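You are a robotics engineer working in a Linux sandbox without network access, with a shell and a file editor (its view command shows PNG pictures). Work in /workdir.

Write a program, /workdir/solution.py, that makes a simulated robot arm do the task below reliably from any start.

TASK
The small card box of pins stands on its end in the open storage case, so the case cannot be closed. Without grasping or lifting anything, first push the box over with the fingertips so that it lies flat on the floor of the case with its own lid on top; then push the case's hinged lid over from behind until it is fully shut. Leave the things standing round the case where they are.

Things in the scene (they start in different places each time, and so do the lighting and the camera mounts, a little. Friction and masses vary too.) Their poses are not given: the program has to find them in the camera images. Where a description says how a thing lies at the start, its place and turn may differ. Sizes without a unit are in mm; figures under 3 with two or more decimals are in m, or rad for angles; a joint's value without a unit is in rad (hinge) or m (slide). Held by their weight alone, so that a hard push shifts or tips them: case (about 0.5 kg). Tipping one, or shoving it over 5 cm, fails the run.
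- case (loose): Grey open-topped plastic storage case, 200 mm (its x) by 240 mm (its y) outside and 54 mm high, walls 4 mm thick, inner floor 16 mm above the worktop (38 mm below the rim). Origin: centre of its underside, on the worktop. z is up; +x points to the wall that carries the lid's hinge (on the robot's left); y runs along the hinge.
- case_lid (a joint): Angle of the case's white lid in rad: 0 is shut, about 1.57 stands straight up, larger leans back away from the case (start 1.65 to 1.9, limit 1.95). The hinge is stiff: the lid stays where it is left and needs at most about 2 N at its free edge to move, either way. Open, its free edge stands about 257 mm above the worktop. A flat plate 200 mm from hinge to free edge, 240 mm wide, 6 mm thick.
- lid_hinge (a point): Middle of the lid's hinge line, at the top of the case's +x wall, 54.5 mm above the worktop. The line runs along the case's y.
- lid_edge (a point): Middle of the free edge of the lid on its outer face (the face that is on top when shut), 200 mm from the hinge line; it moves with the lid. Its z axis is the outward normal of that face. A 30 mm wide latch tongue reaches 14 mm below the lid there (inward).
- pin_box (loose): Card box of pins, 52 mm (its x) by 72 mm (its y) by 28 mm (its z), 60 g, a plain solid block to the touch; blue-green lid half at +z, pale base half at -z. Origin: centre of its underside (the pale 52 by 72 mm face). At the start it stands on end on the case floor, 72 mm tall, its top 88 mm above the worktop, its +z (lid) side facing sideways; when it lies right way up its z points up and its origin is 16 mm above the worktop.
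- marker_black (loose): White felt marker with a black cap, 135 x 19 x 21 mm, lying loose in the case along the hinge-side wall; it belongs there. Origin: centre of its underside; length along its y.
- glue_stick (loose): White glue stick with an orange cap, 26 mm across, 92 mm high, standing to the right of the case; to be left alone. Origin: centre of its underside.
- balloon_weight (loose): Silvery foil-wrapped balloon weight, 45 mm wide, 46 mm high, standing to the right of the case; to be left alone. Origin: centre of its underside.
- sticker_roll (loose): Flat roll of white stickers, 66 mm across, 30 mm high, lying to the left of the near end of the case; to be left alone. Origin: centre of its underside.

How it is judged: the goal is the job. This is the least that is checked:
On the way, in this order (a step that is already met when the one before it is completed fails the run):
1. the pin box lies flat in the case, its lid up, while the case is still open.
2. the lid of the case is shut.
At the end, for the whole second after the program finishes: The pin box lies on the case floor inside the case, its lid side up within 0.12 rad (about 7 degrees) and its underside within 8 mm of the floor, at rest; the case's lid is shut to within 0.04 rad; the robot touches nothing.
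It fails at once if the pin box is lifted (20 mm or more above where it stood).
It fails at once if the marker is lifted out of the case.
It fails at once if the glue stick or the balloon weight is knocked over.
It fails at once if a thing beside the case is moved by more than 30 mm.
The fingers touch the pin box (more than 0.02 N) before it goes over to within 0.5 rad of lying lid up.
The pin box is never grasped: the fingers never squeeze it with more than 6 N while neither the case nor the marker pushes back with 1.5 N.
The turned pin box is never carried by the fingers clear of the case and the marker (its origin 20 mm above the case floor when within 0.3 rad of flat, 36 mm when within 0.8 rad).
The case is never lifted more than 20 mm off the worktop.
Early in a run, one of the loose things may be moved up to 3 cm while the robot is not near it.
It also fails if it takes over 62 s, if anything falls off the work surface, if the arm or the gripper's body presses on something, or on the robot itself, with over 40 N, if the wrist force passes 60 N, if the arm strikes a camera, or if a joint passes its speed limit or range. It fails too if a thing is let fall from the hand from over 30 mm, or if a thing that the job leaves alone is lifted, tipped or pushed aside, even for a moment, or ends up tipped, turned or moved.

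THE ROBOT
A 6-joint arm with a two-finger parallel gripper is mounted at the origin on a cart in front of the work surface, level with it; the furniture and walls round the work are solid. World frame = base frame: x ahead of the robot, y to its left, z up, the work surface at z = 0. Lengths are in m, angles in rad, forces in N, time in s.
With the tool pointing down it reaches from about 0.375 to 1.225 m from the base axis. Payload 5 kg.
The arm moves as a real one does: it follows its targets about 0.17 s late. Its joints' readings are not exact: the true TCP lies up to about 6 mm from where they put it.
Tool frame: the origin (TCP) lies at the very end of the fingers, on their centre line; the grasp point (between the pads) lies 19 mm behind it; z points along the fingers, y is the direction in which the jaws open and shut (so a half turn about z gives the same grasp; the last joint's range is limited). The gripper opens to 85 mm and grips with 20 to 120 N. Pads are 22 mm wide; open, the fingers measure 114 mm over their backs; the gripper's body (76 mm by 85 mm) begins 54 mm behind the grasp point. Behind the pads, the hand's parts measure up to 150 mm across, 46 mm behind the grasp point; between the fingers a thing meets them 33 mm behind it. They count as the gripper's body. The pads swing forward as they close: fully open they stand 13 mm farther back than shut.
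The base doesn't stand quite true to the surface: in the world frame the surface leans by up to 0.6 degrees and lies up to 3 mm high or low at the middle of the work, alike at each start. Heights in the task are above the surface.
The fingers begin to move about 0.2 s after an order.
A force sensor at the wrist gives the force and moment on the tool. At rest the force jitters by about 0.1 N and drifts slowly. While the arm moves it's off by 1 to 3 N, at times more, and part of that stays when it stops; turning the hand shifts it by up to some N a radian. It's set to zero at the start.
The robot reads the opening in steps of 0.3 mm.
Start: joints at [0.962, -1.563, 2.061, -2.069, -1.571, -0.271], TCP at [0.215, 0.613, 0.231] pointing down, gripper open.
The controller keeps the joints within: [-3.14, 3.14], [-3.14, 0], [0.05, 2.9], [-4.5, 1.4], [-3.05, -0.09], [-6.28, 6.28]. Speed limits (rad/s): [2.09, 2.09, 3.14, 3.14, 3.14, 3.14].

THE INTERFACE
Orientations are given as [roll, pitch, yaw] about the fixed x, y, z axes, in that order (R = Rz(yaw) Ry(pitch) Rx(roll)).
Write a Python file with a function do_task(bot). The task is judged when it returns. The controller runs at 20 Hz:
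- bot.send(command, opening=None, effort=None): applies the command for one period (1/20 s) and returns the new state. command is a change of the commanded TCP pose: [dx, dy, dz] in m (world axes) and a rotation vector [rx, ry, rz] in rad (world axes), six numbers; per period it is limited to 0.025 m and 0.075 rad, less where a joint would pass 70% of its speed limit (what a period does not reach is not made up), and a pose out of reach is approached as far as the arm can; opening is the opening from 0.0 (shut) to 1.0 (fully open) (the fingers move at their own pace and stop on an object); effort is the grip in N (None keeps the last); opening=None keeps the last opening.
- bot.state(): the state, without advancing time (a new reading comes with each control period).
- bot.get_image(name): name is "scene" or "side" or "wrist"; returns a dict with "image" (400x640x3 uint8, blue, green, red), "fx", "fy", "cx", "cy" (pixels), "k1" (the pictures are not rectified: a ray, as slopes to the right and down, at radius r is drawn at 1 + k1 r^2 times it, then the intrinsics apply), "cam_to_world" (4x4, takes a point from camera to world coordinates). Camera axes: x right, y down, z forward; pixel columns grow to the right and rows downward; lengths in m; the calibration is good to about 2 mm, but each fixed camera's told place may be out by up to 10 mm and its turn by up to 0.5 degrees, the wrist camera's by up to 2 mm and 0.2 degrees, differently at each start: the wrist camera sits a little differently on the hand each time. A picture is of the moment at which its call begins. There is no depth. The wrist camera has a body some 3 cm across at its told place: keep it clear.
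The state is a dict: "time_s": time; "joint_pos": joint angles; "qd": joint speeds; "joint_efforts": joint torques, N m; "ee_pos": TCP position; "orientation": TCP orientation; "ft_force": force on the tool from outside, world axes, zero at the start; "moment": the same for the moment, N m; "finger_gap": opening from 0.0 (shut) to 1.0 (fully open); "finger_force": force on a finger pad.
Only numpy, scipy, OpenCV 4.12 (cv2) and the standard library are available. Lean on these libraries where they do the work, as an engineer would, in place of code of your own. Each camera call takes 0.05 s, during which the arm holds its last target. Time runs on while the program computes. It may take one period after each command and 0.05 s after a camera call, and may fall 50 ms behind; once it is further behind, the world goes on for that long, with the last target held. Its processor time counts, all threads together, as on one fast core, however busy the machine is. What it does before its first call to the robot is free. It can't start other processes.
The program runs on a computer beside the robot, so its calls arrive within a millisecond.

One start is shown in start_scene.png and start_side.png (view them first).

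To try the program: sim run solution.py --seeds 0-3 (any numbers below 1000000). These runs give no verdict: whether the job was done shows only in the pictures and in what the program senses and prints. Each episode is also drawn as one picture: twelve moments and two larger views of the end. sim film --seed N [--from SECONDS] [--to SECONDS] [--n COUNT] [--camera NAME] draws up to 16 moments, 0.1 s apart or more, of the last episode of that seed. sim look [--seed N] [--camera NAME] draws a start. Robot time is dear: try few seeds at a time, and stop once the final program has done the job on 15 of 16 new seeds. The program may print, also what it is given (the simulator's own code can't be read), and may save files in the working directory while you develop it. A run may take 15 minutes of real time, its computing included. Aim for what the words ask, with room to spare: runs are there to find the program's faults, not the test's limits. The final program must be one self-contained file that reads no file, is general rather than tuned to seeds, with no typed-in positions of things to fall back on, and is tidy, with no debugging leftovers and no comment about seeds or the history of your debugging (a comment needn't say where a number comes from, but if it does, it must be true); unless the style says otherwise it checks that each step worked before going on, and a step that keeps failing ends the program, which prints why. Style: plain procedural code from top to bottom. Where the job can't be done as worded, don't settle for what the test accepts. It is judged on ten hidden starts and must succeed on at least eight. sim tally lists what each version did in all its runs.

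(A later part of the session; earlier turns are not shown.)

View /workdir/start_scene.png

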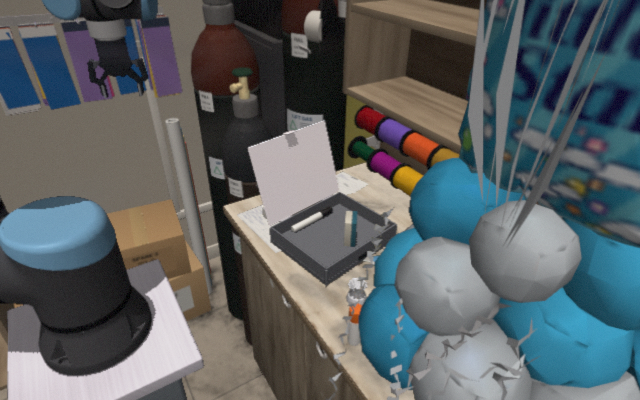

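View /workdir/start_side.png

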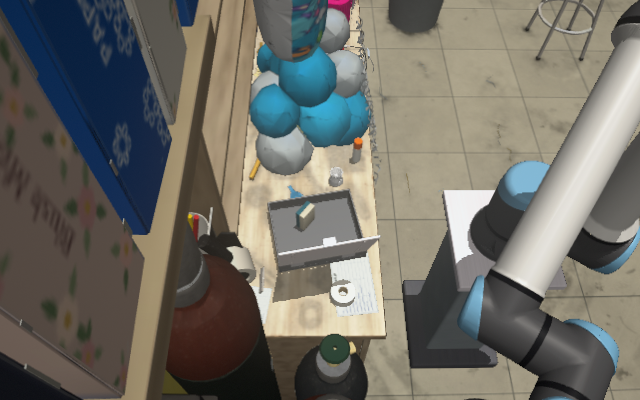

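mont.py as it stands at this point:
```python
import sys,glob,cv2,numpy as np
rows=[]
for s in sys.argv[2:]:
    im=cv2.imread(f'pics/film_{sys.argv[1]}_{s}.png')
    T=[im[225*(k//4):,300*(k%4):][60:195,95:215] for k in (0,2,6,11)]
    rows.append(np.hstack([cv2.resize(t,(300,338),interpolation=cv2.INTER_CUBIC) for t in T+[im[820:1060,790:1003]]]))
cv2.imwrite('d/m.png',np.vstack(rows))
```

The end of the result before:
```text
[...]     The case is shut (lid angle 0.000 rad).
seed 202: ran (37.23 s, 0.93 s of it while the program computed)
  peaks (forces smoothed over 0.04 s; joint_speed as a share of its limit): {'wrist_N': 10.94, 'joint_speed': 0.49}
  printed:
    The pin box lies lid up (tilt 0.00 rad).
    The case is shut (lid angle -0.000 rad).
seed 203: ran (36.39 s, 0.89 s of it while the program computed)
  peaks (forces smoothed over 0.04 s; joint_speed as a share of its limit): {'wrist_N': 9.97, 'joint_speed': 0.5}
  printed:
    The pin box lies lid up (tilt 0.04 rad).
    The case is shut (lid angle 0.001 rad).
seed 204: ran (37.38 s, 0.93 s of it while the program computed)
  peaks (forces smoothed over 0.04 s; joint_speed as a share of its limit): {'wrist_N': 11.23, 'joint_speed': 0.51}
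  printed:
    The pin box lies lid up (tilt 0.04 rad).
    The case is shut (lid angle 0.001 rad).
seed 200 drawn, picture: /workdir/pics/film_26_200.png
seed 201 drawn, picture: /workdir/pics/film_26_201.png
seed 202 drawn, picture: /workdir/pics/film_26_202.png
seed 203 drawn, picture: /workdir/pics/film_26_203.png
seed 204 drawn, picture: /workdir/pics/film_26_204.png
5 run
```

```bash
cd /workdir; cp pics/film_21_100.png pics/film_26_100.png; python3 mont.py 26 100 200 201 202 203 204; rm pics/film_26_100.png
```

View /workdir/d/m.png

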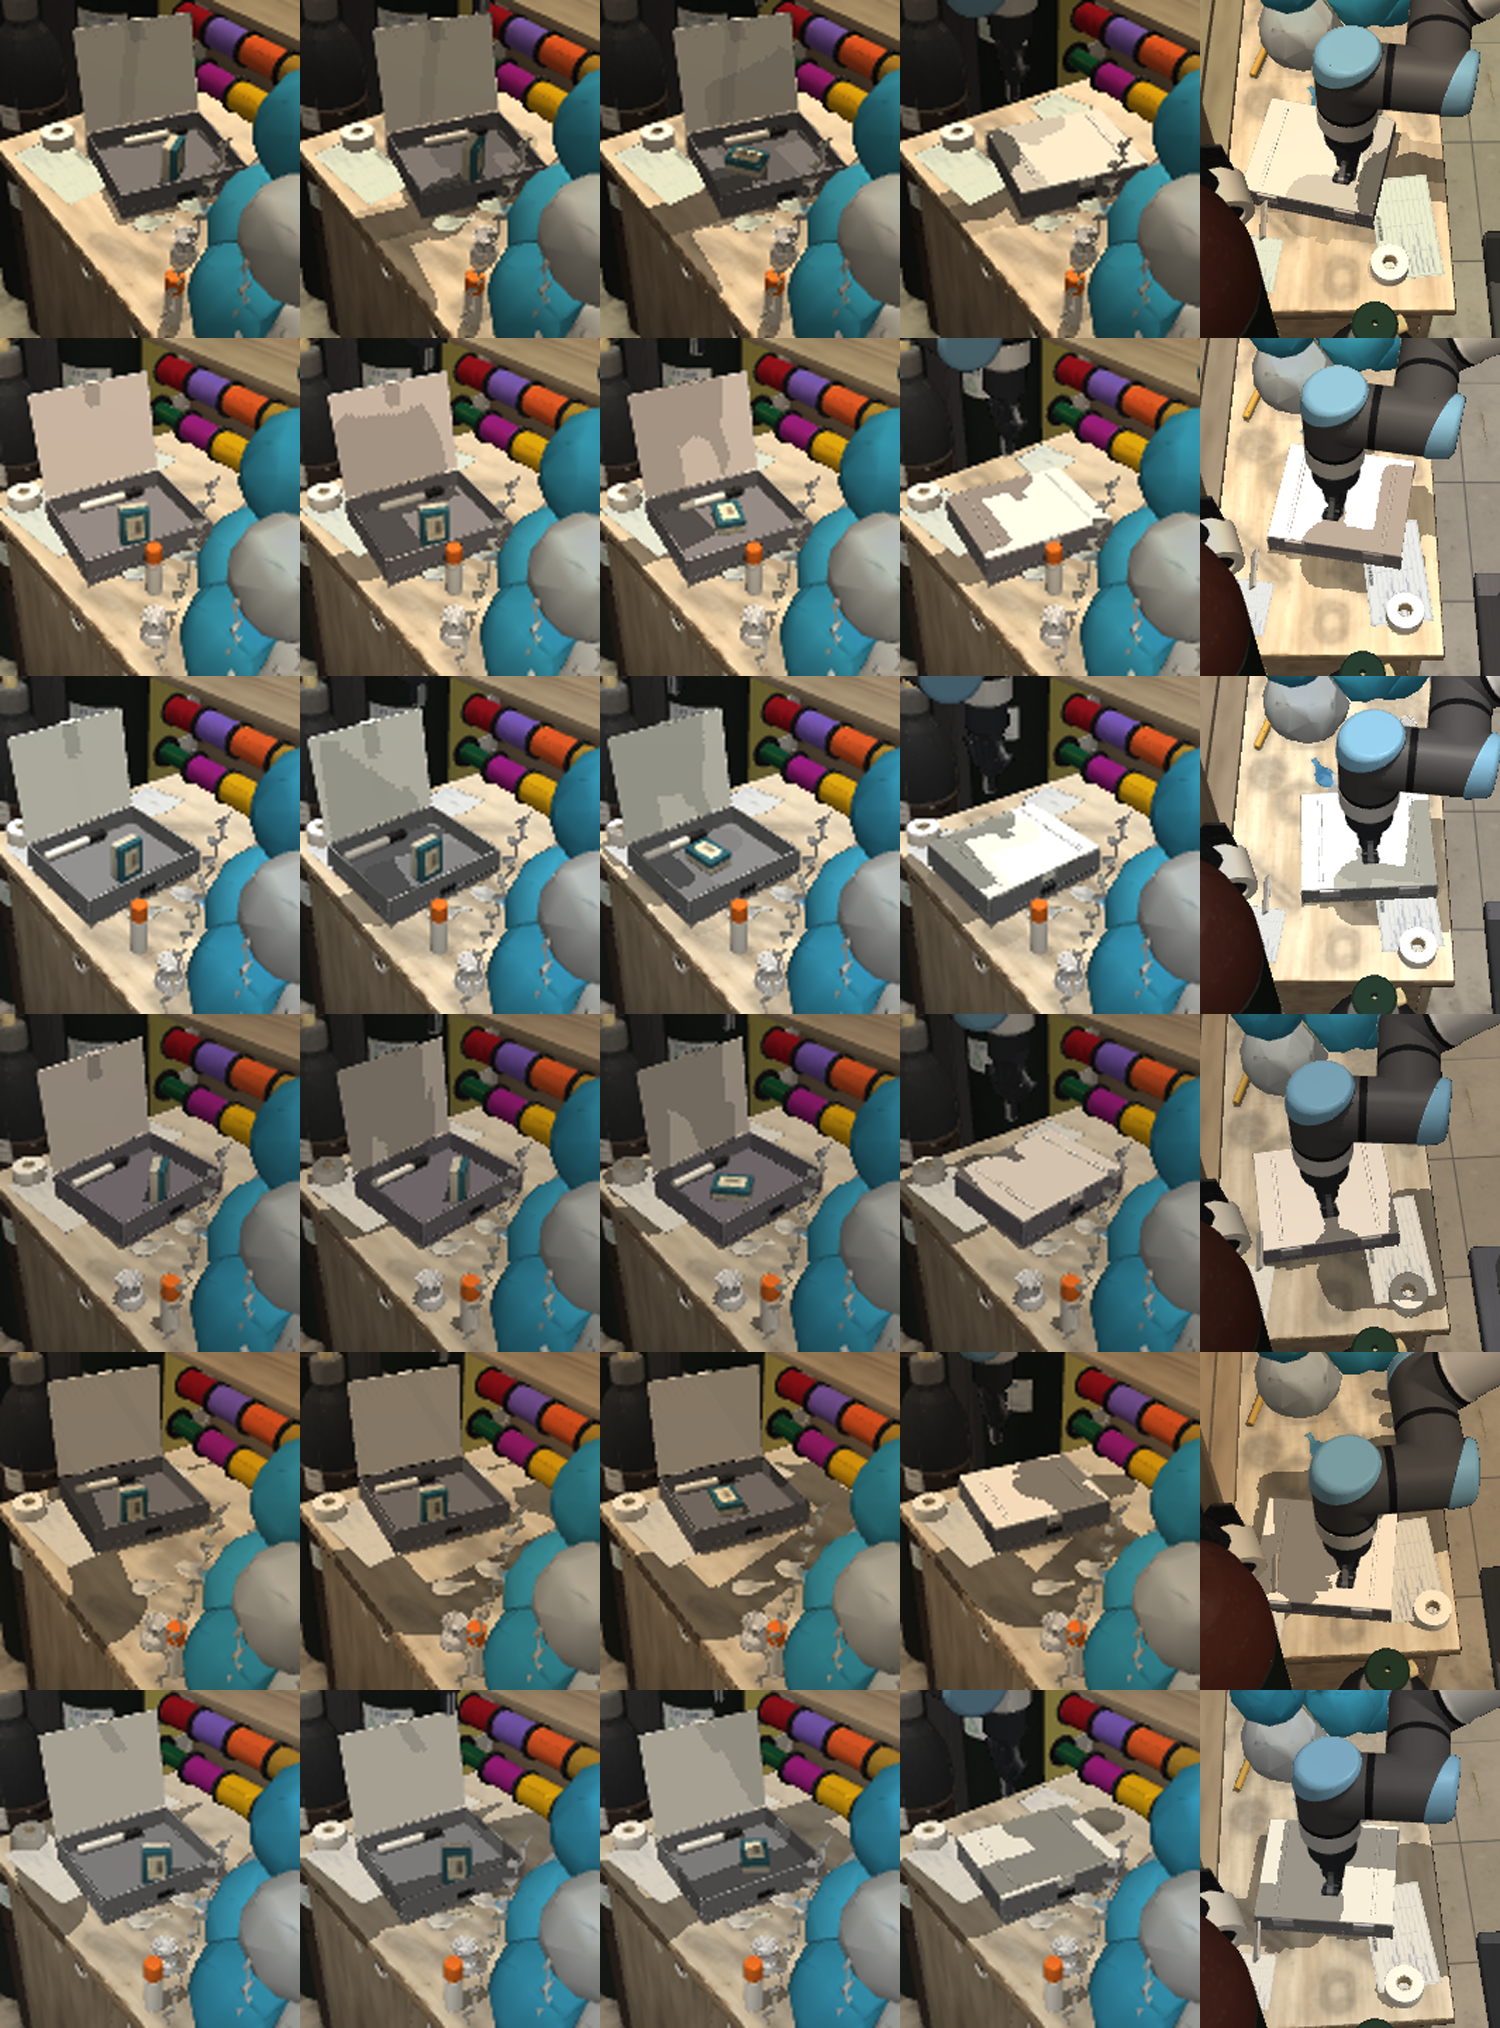

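```bash
cd /workdir; sim run solution.py --seeds 205-210 | tee d/o.txt | grep -v -e drawn -e printed; python3 mont.py $(grep -o 'film_[0-9]*' d/o.txt | head -1 | cut -d_ -f2) $(seq 205 210)
```

View /workdir/d/m.png

```text
seed 205: ran (38.4 s, 0.95 s of it while the program computed)
  peaks (forces smoothed over 0.04 s; joint_speed as a share of its limit): {'wrist_N': 11.82, 'joint_speed': 0.51}
    The pin box lies lid up (tilt 0.02 rad).
    The case is shut (lid angle 0.002 rad).
seed 206: ran (37.91 s, 1.01 s of it while the program computed)
  peaks (forces smoothed over 0.04 s; joint_speed as a share of its limit): {'wrist_N': 11.59, 'joint_speed': 0.51}
    The pin box lies lid up (tilt 0.05 rad).
    The case is shut (lid angle 0.000 rad).
seed 207: ran (37.27 s, 1.02 s of it while the program computed)
  peaks (forces smoothed over 0.04 s; joint_speed as a share of its limit): {'wrist_N': 12.03, 'joint_speed': 0.5}
    The pin box lies lid up (tilt 0.04 rad).
    The case is shut (lid angle 0.000 rad).
seed 208: ran (38.59 s, 0.99 s of it while the program computed)
  peaks (forces smoothed over 0.04 s; joint_speed as a share of its limit): {'wrist_N': 13.1, 'joint_speed': 0.52}
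    The pin box lies lid up (tilt 0.03 rad).
    The case is shut (lid angle -0.000 rad).
seed 209: ran (37.71 s, 0.96 s of it while the program computed)
  peaks (forces smoothed over 0.04 s; joint_speed as a share of its limit): {'wrist_N': 13.89, 'joint_speed': 0.52}
    The pin box lies lid up (tilt 0.00 rad).
    The case is shut (lid angle 0.002 rad).
seed 210: ran (36.06 s, 1.01 s of it while the program computed)
  peaks (forces smoothed over 0.04 s; joint_speed as a share of its limit): {'wrist_N': 12.95, 'joint_speed': 0.5}
    The pin box lies lid up (tilt 0.02 rad).
    The case is shut (lid angle -0.001 rad).
6 run
```

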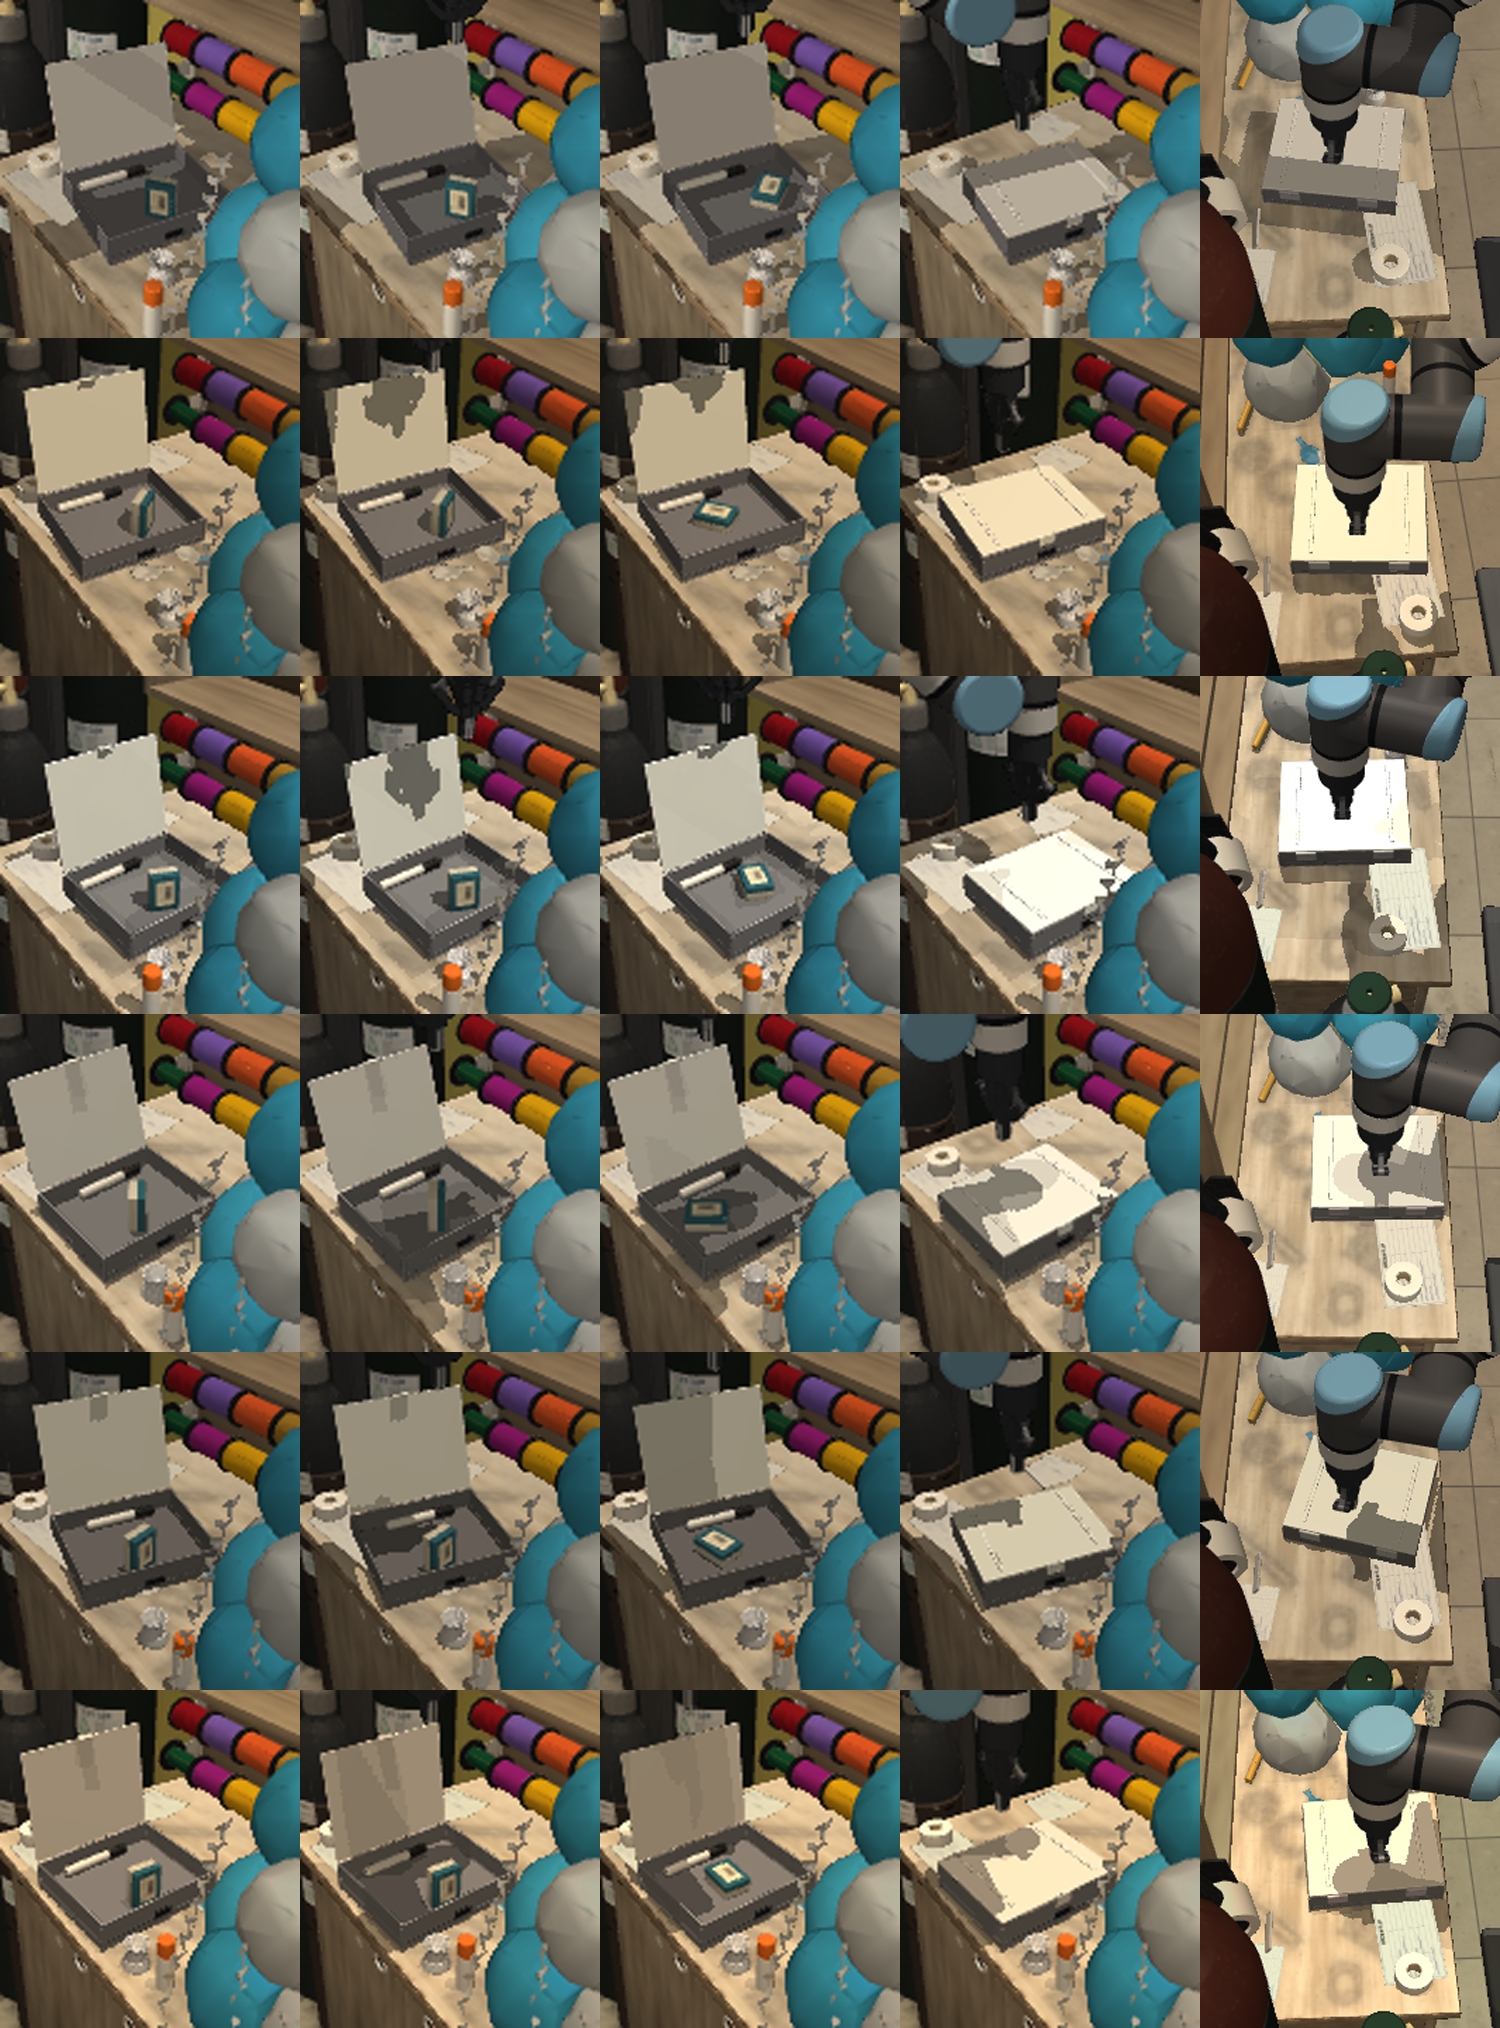

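```bash
cd /workdir; sim run solution.py --seeds 211-215 | tee d/o.txt | grep -v -e drawn -e printed; python3 mont.py $(grep -o 'film_[0-9]*' d/o.txt | head -1 | cut -d_ -f2) $(seq 211 215); sim tally; grep -n -i -e dbg -e seed -e 'open(' solution.py
```

View /workdir/d/m.png

```text
seed 211: ran (36.45 s, 0.9 s of it while the program computed)
  peaks (forces smoothed over 0.04 s; joint_speed as a share of its limit): {'wrist_N': 12.78, 'joint_speed': 0.5}
    The pin box lies lid up (tilt 0.01 rad).
    The case is shut (lid angle -0.000 rad).
seed 212: ran (36.5 s, 1.05 s of it while the program computed)
  peaks (forces smoothed over 0.04 s; joint_speed as a share of its limit): {'wrist_N': 12.58, 'joint_speed': 0.49}
    The pin box lies lid up (tilt 0.01 rad).
    The case is shut (lid angle 0.000 rad).
seed 213: ran (38.63 s, 1.03 s of it while the program computed)
  peaks (forces smoothed over 0.04 s; joint_speed as a share of its limit): {'wrist_N': 13.56, 'joint_speed': 0.52}
    The pin box lies lid up (tilt 0.00 rad).
    The case is shut (lid angle 0.000 rad).
seed 214: ran (38.48 s, 1.13 s of it while the program computed)
  peaks (forces smoothed over 0.04 s; joint_speed as a share of its limit): {'wrist_N': 9.16, 'joint_speed': 0.51}
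    The pin box lies lid up (tilt 0.02 rad).
    The case is shut (lid angle -0.001 rad).
seed 215: ran (36.17 s, 0.92 s of it while the program computed)
  peaks (forces smoothed over 0.04 s; joint_speed as a share of its limit): {'wrist_N': 10.44, 'joint_speed': 0.5}
    The pin box lies lid up (tilt 0.03 rad).
    The case is shut (lid angle -0.001 rad).
5 run
version 1, p0.py: 1 runs, on seeds 0; peak wrist force 0 N, highest fall 0 mm, largest shift of a thing to be left alone 0 mm
version 2, p1.py: 6 runs, on seeds 0-5; peak wrist force 1 N, highest fall 0 mm, largest shift of a thing to be left alone 0 mm
version 3, dev.py: 1 runs, on seeds 0; peak wrist force 25 N, highest fall 9 mm, largest shift of a thing to be left alone 0 mm
version 4, dev.py: 4 runs, on seeds 1-4; peak wrist force 12 N, highest fall 11 mm, largest shift of a thing to be left alone 0 mm
version 5, dev.py: 1 runs, on seeds 1; peak wrist force 13 N, highest fall 8 mm, largest shift of a thing to be left alone 0 mm
version 6, dev2.py: 1 runs, on seeds 0; peak wrist force 14 N, highest fall 5 mm, largest shift of a thing to be left alone 0 mm
version 7, dev2.py: 1 runs, on seeds 0; peak wrist force 5 N, highest fall 4 mm, largest shift of a thing to be left alone 0 mm
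version 8, dev2.py: 1 runs, on seeds 0; peak wrist force 13 N, highest fall 4 mm, largest shift of a thing to be left alone 0 mm
version 9, solution.py: 4 runs, on seeds 100-103; peak wrist force 12 N, highest fall 10 mm, largest shift of a thing to be left alone 0 mm
version 10, solution.py as it stands: 17 runs, on seeds 100,200-215; peak wrist force 14 N, highest fall 11 mm, largest shift of a thing to be left alone 0 mm
```

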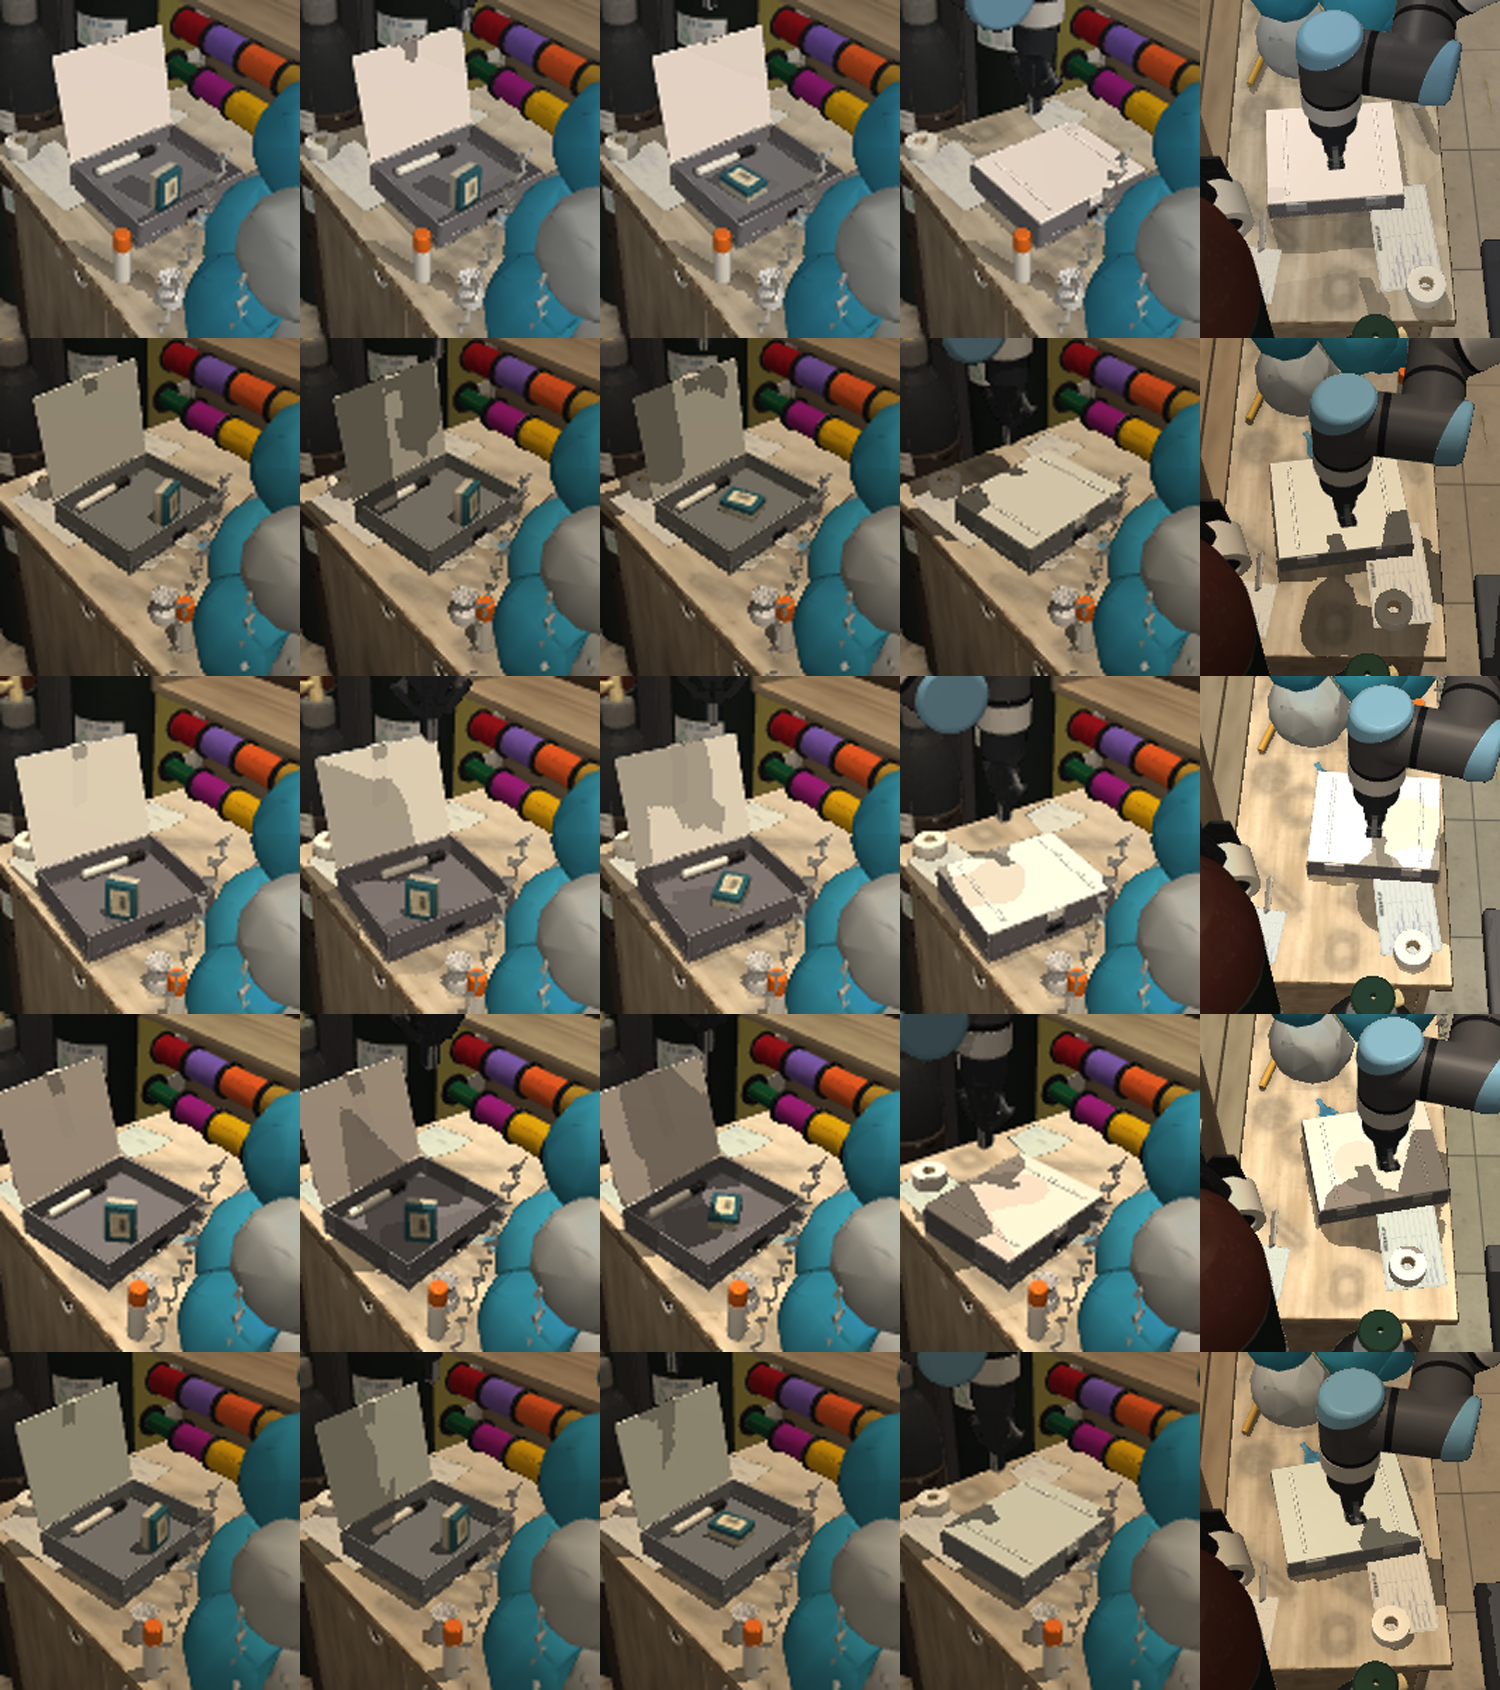

